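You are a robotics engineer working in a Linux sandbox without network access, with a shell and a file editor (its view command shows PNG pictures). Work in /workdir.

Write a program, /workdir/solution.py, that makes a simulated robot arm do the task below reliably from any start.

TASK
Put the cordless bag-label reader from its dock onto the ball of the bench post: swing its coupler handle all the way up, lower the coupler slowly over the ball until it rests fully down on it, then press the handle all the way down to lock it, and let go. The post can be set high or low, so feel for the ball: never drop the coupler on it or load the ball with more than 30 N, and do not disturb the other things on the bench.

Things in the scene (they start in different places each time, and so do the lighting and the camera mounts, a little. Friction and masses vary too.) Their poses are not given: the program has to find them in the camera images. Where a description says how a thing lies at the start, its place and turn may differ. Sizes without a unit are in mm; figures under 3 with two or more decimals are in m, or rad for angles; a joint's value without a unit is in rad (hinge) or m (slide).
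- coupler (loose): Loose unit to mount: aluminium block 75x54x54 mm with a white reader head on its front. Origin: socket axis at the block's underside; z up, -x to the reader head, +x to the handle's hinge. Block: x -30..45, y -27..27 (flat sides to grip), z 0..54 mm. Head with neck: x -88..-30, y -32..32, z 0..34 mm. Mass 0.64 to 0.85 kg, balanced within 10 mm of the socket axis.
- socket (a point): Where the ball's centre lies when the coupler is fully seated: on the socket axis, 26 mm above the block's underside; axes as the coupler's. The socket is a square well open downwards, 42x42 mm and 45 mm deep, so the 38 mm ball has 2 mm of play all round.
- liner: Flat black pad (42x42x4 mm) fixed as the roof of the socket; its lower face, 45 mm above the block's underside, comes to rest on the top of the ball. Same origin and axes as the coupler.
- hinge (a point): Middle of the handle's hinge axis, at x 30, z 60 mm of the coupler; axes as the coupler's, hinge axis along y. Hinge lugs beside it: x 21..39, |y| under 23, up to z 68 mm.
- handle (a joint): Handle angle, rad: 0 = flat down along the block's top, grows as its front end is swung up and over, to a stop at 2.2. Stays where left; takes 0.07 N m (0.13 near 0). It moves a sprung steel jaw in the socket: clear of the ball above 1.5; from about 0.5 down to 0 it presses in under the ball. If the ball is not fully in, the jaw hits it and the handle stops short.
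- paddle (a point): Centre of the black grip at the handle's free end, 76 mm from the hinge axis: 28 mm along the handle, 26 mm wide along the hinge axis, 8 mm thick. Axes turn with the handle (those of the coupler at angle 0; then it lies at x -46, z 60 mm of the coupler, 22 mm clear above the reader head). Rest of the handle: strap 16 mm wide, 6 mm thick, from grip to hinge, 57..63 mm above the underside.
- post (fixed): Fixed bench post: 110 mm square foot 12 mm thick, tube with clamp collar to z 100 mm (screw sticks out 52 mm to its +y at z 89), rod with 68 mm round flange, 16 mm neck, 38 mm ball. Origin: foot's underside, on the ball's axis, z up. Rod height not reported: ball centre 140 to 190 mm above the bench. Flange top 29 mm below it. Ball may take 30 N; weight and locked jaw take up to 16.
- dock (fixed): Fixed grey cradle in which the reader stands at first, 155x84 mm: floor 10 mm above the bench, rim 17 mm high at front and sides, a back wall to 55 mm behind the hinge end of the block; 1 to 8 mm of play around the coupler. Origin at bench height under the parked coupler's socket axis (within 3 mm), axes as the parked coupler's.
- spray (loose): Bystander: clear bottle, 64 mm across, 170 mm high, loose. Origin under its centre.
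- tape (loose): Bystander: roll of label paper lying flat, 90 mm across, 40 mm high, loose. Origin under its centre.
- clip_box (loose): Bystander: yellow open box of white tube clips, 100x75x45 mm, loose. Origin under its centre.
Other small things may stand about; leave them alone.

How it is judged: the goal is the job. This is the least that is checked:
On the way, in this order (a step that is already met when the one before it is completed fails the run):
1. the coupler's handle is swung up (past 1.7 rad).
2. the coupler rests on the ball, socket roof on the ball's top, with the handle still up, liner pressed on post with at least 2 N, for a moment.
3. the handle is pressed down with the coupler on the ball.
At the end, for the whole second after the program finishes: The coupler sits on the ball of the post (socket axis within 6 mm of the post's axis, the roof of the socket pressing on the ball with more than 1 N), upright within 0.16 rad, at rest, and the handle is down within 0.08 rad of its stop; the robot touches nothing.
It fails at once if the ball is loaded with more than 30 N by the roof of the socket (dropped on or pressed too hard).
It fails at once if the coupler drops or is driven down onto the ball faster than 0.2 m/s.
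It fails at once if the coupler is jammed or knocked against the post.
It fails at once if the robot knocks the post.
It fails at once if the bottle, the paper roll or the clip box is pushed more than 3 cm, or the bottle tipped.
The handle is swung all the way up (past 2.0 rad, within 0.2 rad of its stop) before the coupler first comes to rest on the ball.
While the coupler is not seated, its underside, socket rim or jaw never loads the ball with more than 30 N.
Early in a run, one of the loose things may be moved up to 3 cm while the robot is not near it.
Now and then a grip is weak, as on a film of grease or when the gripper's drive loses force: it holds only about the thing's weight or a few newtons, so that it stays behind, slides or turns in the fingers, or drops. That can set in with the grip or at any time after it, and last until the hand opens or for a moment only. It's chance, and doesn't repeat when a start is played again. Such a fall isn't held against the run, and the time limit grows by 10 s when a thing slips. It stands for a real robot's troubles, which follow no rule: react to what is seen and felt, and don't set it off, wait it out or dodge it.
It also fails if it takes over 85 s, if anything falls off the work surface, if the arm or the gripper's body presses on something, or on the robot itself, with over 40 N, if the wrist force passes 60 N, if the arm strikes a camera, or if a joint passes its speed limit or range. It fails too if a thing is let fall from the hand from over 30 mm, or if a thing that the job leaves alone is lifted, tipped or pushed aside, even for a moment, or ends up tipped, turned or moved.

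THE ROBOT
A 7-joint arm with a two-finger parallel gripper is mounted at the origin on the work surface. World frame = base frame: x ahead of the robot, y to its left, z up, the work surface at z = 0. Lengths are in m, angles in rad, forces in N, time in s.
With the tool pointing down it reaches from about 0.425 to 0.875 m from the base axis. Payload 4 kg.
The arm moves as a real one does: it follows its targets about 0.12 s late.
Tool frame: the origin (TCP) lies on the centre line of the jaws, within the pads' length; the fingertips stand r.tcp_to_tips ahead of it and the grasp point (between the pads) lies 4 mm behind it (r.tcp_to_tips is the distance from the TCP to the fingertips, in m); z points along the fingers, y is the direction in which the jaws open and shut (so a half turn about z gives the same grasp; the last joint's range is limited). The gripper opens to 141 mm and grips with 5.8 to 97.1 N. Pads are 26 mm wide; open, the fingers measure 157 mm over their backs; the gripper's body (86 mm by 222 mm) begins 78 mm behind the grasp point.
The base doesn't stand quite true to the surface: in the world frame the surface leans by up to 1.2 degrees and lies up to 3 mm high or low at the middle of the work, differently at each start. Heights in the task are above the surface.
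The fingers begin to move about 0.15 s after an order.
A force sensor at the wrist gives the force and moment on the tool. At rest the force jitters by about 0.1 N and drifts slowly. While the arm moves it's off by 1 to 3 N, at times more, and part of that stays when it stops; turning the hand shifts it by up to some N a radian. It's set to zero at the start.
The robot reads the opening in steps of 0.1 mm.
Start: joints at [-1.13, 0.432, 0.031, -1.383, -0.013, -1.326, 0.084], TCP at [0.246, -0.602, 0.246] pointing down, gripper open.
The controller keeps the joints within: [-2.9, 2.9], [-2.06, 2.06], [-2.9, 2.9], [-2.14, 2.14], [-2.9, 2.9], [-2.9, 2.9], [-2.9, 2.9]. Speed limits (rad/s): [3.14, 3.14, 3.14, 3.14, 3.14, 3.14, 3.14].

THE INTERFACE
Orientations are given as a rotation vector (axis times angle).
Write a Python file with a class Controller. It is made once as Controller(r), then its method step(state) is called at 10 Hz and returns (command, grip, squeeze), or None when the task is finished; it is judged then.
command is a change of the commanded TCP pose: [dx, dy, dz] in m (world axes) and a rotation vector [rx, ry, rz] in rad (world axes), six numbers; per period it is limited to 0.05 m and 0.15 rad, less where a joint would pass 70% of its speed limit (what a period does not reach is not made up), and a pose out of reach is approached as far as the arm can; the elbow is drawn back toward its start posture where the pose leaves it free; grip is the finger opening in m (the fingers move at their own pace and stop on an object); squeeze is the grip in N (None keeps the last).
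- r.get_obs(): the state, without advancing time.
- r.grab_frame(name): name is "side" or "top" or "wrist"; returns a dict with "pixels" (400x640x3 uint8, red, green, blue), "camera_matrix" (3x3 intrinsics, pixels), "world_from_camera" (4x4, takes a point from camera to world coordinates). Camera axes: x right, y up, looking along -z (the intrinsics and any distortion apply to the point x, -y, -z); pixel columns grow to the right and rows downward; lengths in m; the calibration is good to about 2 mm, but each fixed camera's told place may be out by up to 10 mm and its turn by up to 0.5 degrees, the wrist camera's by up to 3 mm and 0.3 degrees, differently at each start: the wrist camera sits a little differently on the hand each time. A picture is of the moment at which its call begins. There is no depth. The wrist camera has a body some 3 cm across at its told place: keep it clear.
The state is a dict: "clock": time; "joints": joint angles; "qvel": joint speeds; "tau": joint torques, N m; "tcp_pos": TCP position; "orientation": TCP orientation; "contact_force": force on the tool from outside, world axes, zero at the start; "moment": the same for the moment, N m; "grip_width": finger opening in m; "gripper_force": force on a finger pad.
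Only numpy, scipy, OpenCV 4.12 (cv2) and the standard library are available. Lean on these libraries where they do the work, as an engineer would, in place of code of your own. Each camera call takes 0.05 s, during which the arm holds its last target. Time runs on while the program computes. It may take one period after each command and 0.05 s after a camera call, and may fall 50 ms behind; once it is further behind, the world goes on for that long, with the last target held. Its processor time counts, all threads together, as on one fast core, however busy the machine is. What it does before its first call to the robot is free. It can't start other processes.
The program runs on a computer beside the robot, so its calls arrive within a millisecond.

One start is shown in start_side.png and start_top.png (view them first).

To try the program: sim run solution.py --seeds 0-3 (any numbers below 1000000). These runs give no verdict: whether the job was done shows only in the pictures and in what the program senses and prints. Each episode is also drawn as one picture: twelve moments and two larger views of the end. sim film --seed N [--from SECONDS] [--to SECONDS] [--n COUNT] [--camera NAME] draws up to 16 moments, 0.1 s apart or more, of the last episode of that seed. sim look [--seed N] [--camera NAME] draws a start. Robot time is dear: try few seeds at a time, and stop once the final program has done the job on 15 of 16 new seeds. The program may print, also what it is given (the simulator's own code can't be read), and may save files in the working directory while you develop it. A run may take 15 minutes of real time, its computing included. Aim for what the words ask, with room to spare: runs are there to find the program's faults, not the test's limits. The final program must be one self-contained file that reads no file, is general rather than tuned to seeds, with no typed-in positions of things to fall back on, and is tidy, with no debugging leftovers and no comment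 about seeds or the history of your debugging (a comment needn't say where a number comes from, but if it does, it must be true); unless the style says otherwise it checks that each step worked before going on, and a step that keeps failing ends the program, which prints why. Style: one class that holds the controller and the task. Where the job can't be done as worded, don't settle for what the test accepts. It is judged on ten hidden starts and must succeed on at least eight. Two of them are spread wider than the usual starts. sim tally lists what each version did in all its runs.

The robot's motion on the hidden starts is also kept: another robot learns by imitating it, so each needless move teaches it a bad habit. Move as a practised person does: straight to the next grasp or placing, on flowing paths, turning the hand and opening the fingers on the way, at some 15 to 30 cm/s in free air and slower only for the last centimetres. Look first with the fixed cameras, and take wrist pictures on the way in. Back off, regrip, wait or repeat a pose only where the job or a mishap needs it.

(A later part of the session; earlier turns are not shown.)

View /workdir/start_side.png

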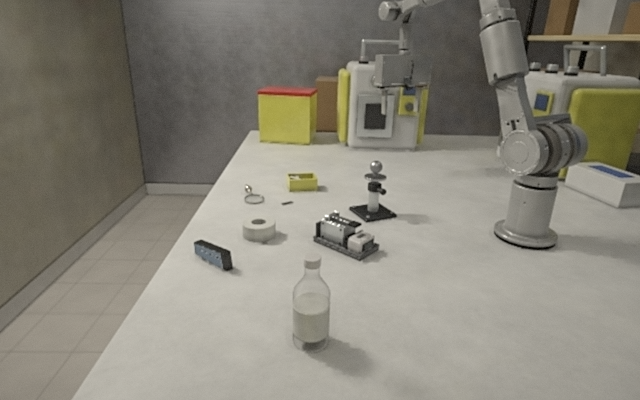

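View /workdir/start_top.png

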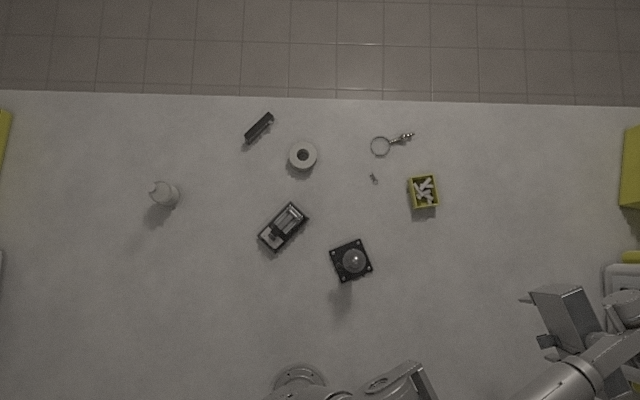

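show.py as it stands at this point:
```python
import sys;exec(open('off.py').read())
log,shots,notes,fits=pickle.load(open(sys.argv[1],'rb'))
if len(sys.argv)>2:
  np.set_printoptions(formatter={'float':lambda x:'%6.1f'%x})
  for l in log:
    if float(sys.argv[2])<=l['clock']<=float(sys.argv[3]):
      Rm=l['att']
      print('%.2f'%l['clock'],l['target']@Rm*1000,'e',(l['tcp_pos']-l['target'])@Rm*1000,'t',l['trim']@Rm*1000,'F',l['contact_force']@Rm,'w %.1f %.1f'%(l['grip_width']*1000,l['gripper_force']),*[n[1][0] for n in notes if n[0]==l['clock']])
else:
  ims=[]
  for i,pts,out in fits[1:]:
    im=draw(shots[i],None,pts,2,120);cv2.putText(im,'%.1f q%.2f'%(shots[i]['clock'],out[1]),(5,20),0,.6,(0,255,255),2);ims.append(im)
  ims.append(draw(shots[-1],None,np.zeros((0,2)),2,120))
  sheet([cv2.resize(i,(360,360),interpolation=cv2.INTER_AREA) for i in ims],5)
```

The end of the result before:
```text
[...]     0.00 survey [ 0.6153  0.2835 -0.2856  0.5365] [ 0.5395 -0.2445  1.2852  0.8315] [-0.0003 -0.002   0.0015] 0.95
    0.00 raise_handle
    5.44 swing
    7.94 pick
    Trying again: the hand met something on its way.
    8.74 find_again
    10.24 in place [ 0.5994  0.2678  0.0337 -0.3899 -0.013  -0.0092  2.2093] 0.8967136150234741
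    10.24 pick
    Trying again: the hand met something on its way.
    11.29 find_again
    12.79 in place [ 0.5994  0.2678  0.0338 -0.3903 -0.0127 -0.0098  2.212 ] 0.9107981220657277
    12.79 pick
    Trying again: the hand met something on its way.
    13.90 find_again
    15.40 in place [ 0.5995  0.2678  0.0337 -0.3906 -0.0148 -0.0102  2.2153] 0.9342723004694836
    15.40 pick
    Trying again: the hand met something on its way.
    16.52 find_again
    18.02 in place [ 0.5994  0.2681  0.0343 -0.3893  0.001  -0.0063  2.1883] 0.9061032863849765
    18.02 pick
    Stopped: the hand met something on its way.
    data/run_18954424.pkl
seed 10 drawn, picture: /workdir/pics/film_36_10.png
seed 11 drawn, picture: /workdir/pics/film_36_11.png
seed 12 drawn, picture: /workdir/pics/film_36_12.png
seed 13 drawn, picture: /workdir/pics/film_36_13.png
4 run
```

```bash
cd /workdir; python3 show.py data/run_18954424.pkl 7.9 9.2;  python3 show.py data/run_18961482.pkl 16.9 21; python3 show.py data/run_18966043.pkl;cp pics/z.png pics/z2.png; python3 - <<'E'
exec(open('off.py').read())
ims=[]
for n in('18954424','18960448'):
  log,shots,notes,fits=pickle.load(open('data/run_%s.pkl'%n,'rb'))
  ims+=[cv2.convertScaleAbs(f['pixels'][:280,:,::-1],alpha=1.3) for f in shots[1:7]]
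sheet(ims,3)
E
```

View /workdir/pics/z.png

View /workdir/pics/z2.png

```text
7.94 [ 524.2  482.6  124.3] e [   2.6   -0.9    1.0] t [   1.4    0.4   -0.4] F [   0.2    0.5    0.0] w 29.0 0.0 pick
8.04 [ 518.2  482.6  124.3] e [  12.1   -2.6    1.3] t [   0.7    0.6   -0.7] F [   1.1   -0.2    0.5] w 41.3 0.0
8.14 [ 506.2  482.7  124.2] e [  21.3   -6.3   -1.0] t [  -0.4    1.1   -0.9] F [   2.3   -1.1   -0.7] w 55.2 0.0
8.24 [ 488.4  482.7  121.8] e [  24.5   -6.0    0.1] t [  -1.1    1.6   -0.8] F [   1.7   -0.9   -0.2] w 69.4 0.0
8.34 [ 467.5  482.8  110.5] e [  23.3    1.3    8.4] t [  -1.3    1.9   -0.7] F [   1.6    1.5    0.2] w 75.2 0.0 fit
8.49 [ 462.8  473.4   92.3] e [   9.0    5.8   15.1] t [  -1.2    1.9   -0.6] F [   0.6   -0.3    1.3] w 76.0 0.0
8.59 [ 458.0  472.2   76.1] e [   5.6    5.2   17.5] t [  -1.0    1.7   -0.5] F [   0.3    0.2   -2.1] w 76.0 0.0 fit
8.74 [ 456.9  471.7   63.8] e [  -1.3    4.9   14.7] t [  -0.9    1.5   -0.4] F [  -6.4   -7.5   21.1] w 76.0 0.0 find_again
8.84 [ 456.9  471.7   69.8] e [   4.8    8.6    7.0] t [  -0.7    1.1   -0.6] F [  -0.3   -1.8   24.6] w 76.0 0.0
8.94 [ 456.9  471.7   81.8] e [   5.5    6.8   -4.8] t [  -1.7   -0.8   -3.0] F [   0.3   -0.1   15.0] w 76.0 0.0
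9.04 [ 456.9  471.7   99.8] e [   0.1    0.7  -20.1] t [  -2.2   -1.4   -3.7] F [   0.7    0.4   -2.1] w 76.0 0.0
9.14 [ 456.5  471.7  123.8] e [  -4.8   -4.1  -31.6] t [  -2.2   -1.4   -3.7] F [   0.3   -1.6   -1.6] w 76.0 0.0
16.96 [ 743.6   -9.9  257.6] e [  -2.3   -0.1   -0.6] t [  -0.4    2.6   -2.9] F [   0.1   -1.1   -0.1] w 36.6 0.0
17.06 [ 743.6   -9.9  257.6] e [  -1.0   -0.2   -0.5] t [  -0.2    2.6   -2.8] F [  -0.1   -0.3    0.0] w 22.7 0.0
17.16 [ 743.6   -9.9  257.6] e [  -0.8   -0.3   -0.3] t [   0.0    2.7   -2.7] F [  -0.2   -0.3    0.2] w 8.6 0.0 push
17.26 [ 739.2   -9.9  261.8] e [   2.8   -0.3   -4.4] t [   0.0    2.7   -2.7] F [  -0.2   -0.4    0.0] w 3.6 0.0
17.36 [ 734.6   -9.9  265.6] e [   6.4   -0.3   -6.6] t [   0.0    2.7   -2.7] F [   0.1   -0.5   -0.2] w 3.1 0.0
17.46 [ 729.8   -9.9  269.2] e [   7.0   -0.4   -5.7] t [   0.0    2.7   -2.7] F [   0.2   -0.7   -0.4] w 3.0 0.4
17.56 [ 724.9   -9.9  272.6] e [   7.3   -0.4   -4.4] t [   0.0    2.7   -2.7] F [   2.6   -0.0    0.9] w 3.0 1.0
17.66 [ 719.7   -9.8  275.7] e [   7.6   -0.7   -2.8] t [   0.0    2.7   -2.7] F [   2.6   -0.4    3.0] w 3.0 1.6
17.76 [ 713.9   -9.8  278.8] e [   7.3   -0.6   -2.6] t [   0.0    2.7   -2.7] F [   2.3   -0.8    2.9] w 3.0 1.3
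17.86 [ 707.2   -9.8  282.0] e [   7.0   -0.6   -3.3] t [   0.0    2.7   -2.7] F [   4.0   -0.4    3.0] w 3.0 1.7
17.96 [ 699.2   -9.8  285.1] e [   7.4   -0.7   -3.0] t [   0.0    2.7   -2.7] F [   2.5   -1.0    3.0] w 3.0 1.1
18.06 [ 690.0   -9.8  288.1] e [   8.4   -0.5   -3.5] t [   0.0    2.7   -2.7] F [   2.3   -0.7    1.4] w 3.0 0.8
18.16 [ 679.2   -9.8  290.3] e [  10.0   -0.5   -3.1] t [   0.0    2.7   -2.7] F [   1.6   -1.4    1.1] w 3.0 0.7
18.26 [ 666.4   -9.8  291.2] e [  12.2   -0.4   -1.8] t [   0.0    2.7   -2.7] F [   1.2   -1.2    1.0] w 3.0 0.5
18.36 [ 652.4   -9.8  290.9] e [  13.6   -0.4   -0.7] t [   0.0    2.7   -2.7] F [   1.8   -1.6   -0.1] w 3.0 0.6
18.46 [ 638.6   -9.8  289.0] e [  13.8   -0.1    0.8] t [   0.0    2.7   -2.7] F [   0.5   -0.9   -0.5] w 3.0 0.5
18.56 [ 625.3   -9.8  284.5] e [  13.4    0.2    3.6] t [   0.0    2.7   -2.7] F [   0.6   -0.8   -0.3] w 3.0 0.5
18.66 [ 613.2   -9.8  277.6] e [  12.4    0.2    6.5] t [   0.0    2.7   -2.7] F [   1.0   -0.7   -0.3] w 3.0 0.4
18.76 [ 602.4   -9.8  268.6] e [  10.9    0.2    9.0] t [   0.0    2.7   -2.7] F [   1.0    0.3   -0.6] w 3.0 0.4
18.86 [ 593.8   -9.8  258.3] e [   8.9    0.2   10.8] t [   0.0    2.7   -2.7] F [   1.7    0.3   -0.8] w 3.0 0.5
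18.96 [ 588.5   -9.8  249.7] e [   5.5    0.2    9.8] t [   0.0    2.7   -2.7] F [   1.2   -0.6    0.2] w 3.0 0.5
19.06 [ 585.2   -9.8  242.9] e [   3.0    0.2    8.0] t [   0.0    2.7   -2.7] F [   1.0    0.5    0.6] w 3.0 0.5
19.16 [ 583.1   -9.8  237.6] e [   1.8    0.1    6.2] t [   0.0    2.7   -2.7] F [   0.6    0.1    0.1] w 3.0 0.5
19.26 [ 581.8   -9.8  233.4] e [   1.0   -0.1    4.8] t [   0.0    2.7   -2.7] F [   1.3   -0.7    1.1] w 3.0 0.5
19.36 [ 581.0   -9.8  230.3] e [   0.6   -0.1    3.9] t [   0.0    2.7   -2.7] F [   1.2   -0.3    0.3] w 3.0 0.5
19.46 [ 580.4   -9.8  227.8] e [   0.3   -0.2    3.4] t [   0.0    2.7   -2.7] F [   1.6   -0.6    1.4] w 3.0 0.5
19.56 [ 580.0   -9.8  226.0] e [   0.1   -0.2    3.2] t [   0.0    2.7   -2.7] F [   1.0   -0.8    0.8] w 3.0 0.5
19.66 [ 579.7   -9.8  224.5] e [   0.1   -0.2    3.1] t [   0.0    2.7   -2.7] F [   1.2   -0.6    0.9] w 3.0 0.6
19.76 [ 579.6   -9.8  223.5] e [   0.2   -0.2    3.1] t [   0.0    2.7   -2.7] F [   1.2   -0.6    1.6] w 3.0 0.6
19.86 [ 579.4   -9.8  222.6] e [   0.1   -0.2    2.3] t [   0.0    2.7   -2.7] F [   1.6   -0.6    1.8] w 3.0 0.6
19.96 [ 579.3   -9.8  221.9] e [  -0.0   -0.2    1.6] t [   0.0    2.7   -2.7] F [   1.2   -0.9    1.4] w 3.0 0.7
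20.06 [ 579.2   -9.8  221.3] e [  -0.0   -0.2    1.2] t [   0.0    2.7   -2.7] F [   0.9   -0.5    3.9] w 3.0 1.9
20.16 [ 579.1   -9.8  220.7] e [   0.1   -0.3    1.6] t [   0.0    2.7   -2.7] F [   0.2   -0.1    6.9] w 3.0 3.5
20.26 [ 579.1   -9.8  220.1] e [   0.3   -0.3    2.0] t [   0.0    2.7   -2.7] F [  -0.1    0.0    9.0] w 3.0 4.4 pressed
20.36 [ 579.1   -9.8  226.1] e [   0.3   -0.4   -4.0] t [  -0.0    2.8   -3.0] F [  -0.1   -0.1    9.1] w 3.0 4.5
20.46 [ 579.1   -9.8  238.1] e [  -1.4   -0.4  -15.1] t [  -0.1    2.9   -3.4] F [  -0.0   -1.4   -0.5] w 6.1 0.0
20.56 [ 579.1   -9.8  253.6] e [  -5.2   -0.3  -22.4] t [   0.0    2.9   -3.2] F [  -0.9   -0.9   -0.8] w 18.4 0.0
20.66 [ 579.1   -9.8  265.2] e [  -2.6   -0.1  -17.8] t [   0.3    2.9   -2.9] F [   0.9   -0.8   -0.1] w 32.4 0.0
20.76 [ 579.1   -9.8  273.9] e [  -1.2   -0.1  -12.6] t [   0.5    2.9   -2.7] F [   0.7   -1.4   -1.1] w 45.9 0.0
20.86 [ 579.1   -9.8  280.1] e [  -0.5    0.4   -8.6] t [   0.7    2.9   -2.5] F [  -0.1   -0.5   -0.3] w 49.5 0.0 end
```

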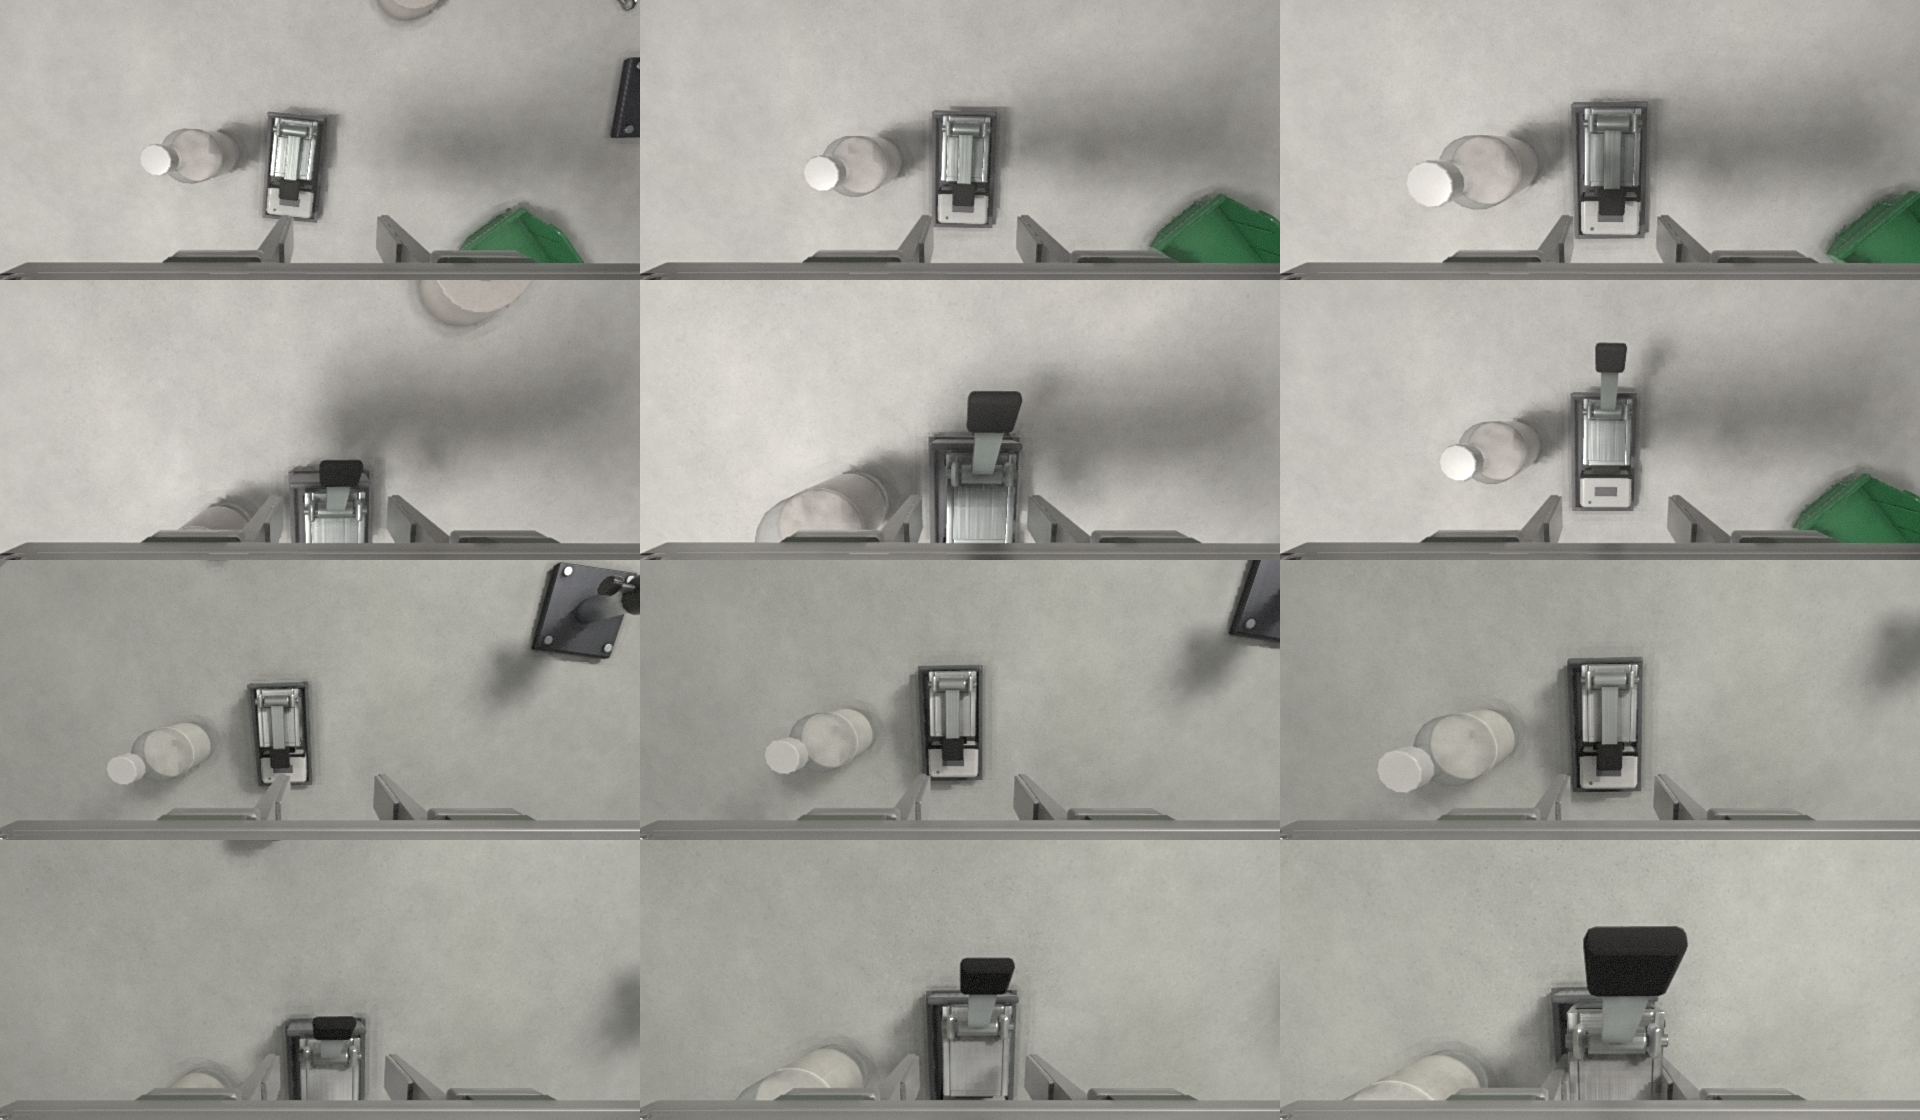

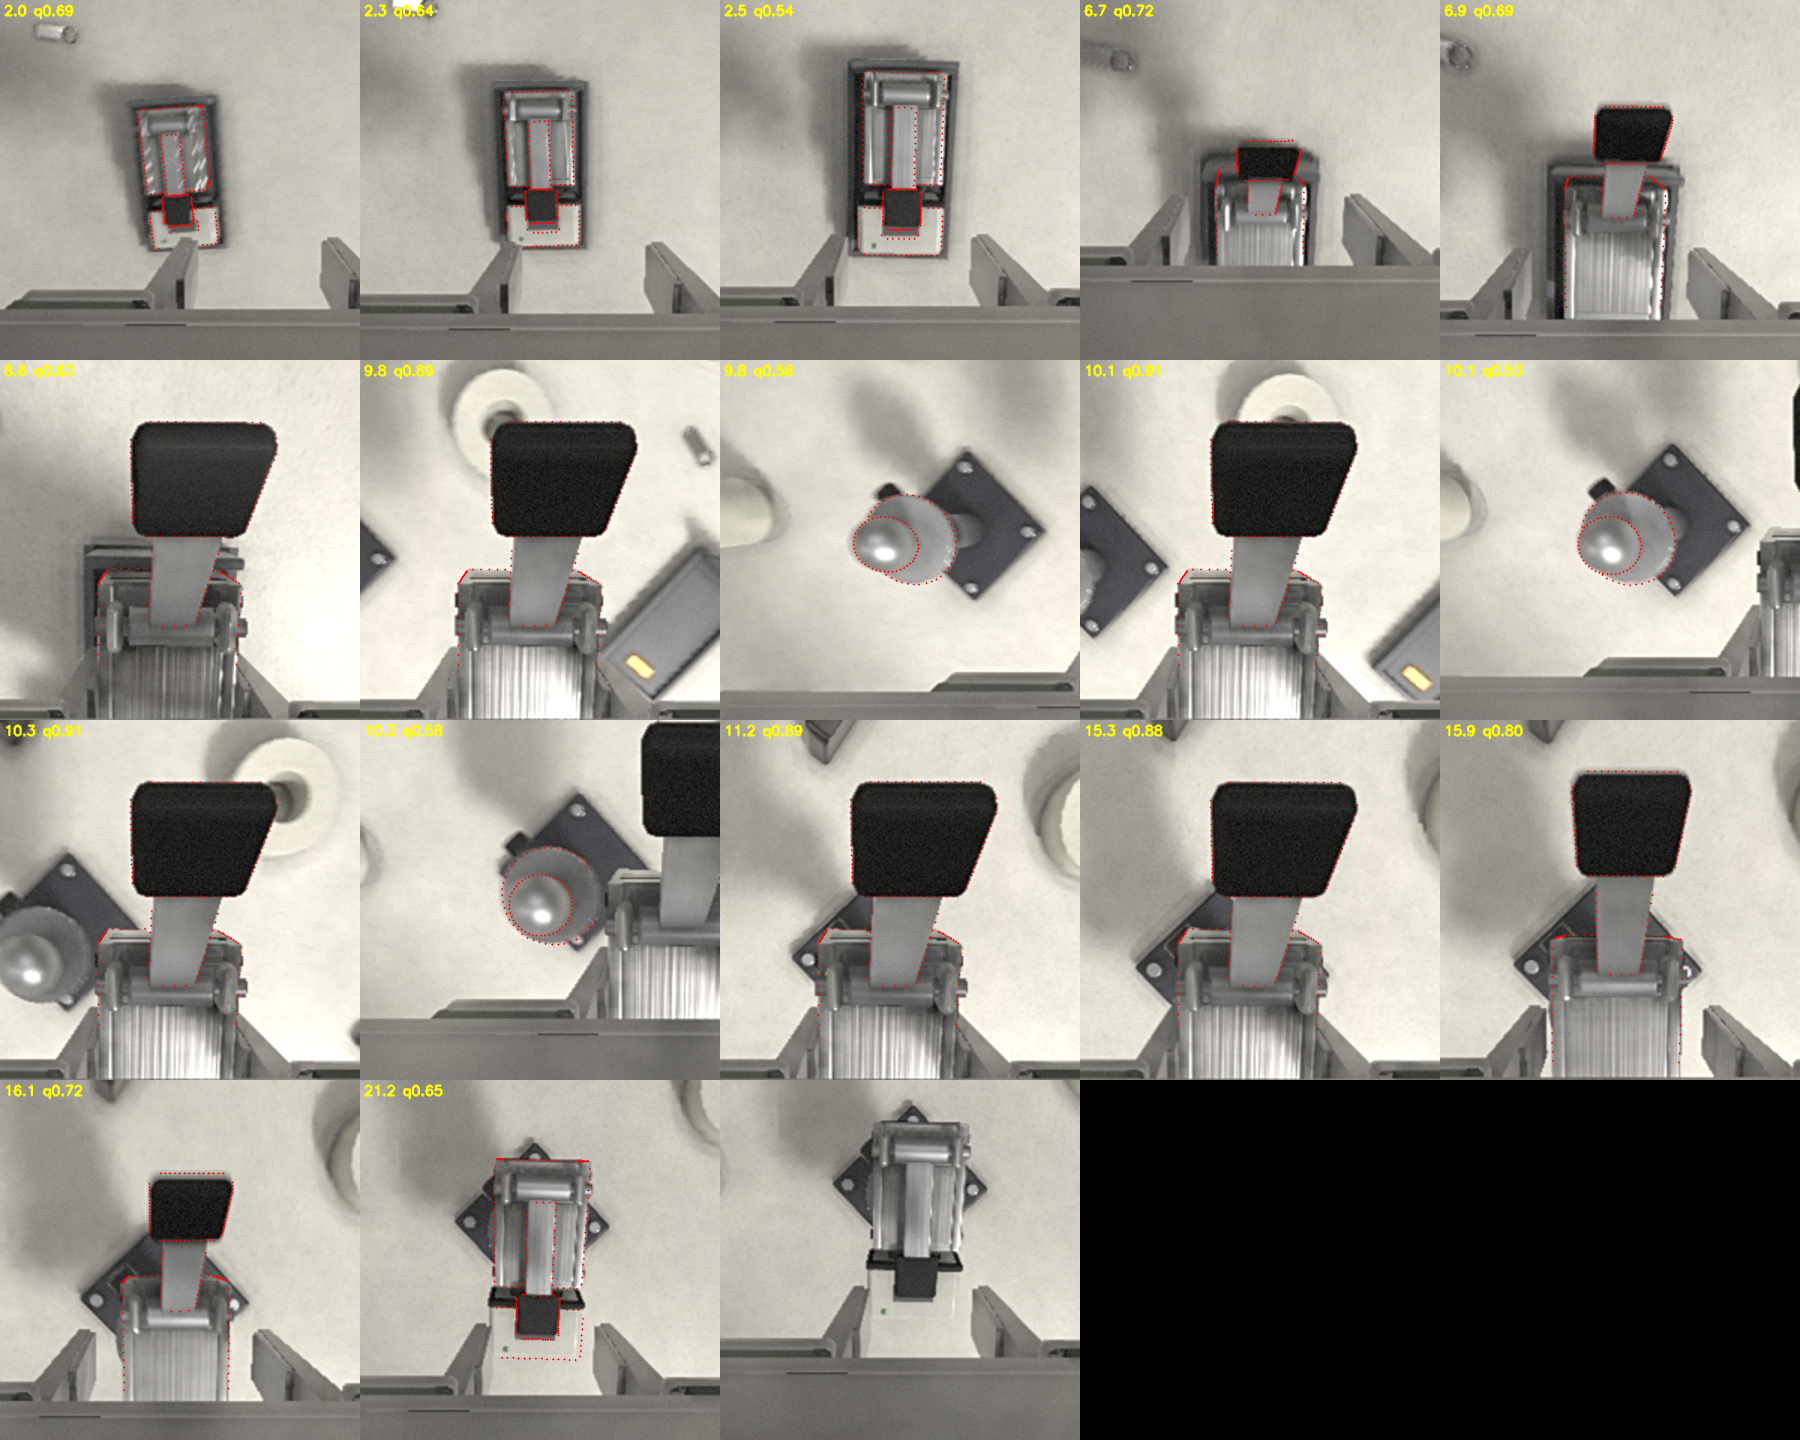

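```bash
cd /workdir; cat > t9.py <<'E'
exec(open('off.py').read())
ims=[]
for n in('18954424','18960448','18709328'):
  log,shots,notes,fits=pickle.load(open('data/run_%s.pkl'%n,'rb'));pose=[x[2][0] for x in fits if x[0]==3][0]
  for f in shots[2:3]:
   for z in(.17,.08):
    x,y=np.meshgrid(np.arange(.1,-.1,-.0004),np.arange(.2,0,-.0004)+(.2 if n=='18709328' else .03),indexing='ij')
    P=np.dstack([x,y,0*x+z-.036])@turn(pose[3]).T+pose[:3];ims.append(cv2.convertScaleAbs(sample(f['pixels'],project(f,P))[:,:,::-1],alpha=2.5,beta=-200))
sheet(ims,3)
E
python3 t9.py
```

View /workdir/pics/z.png

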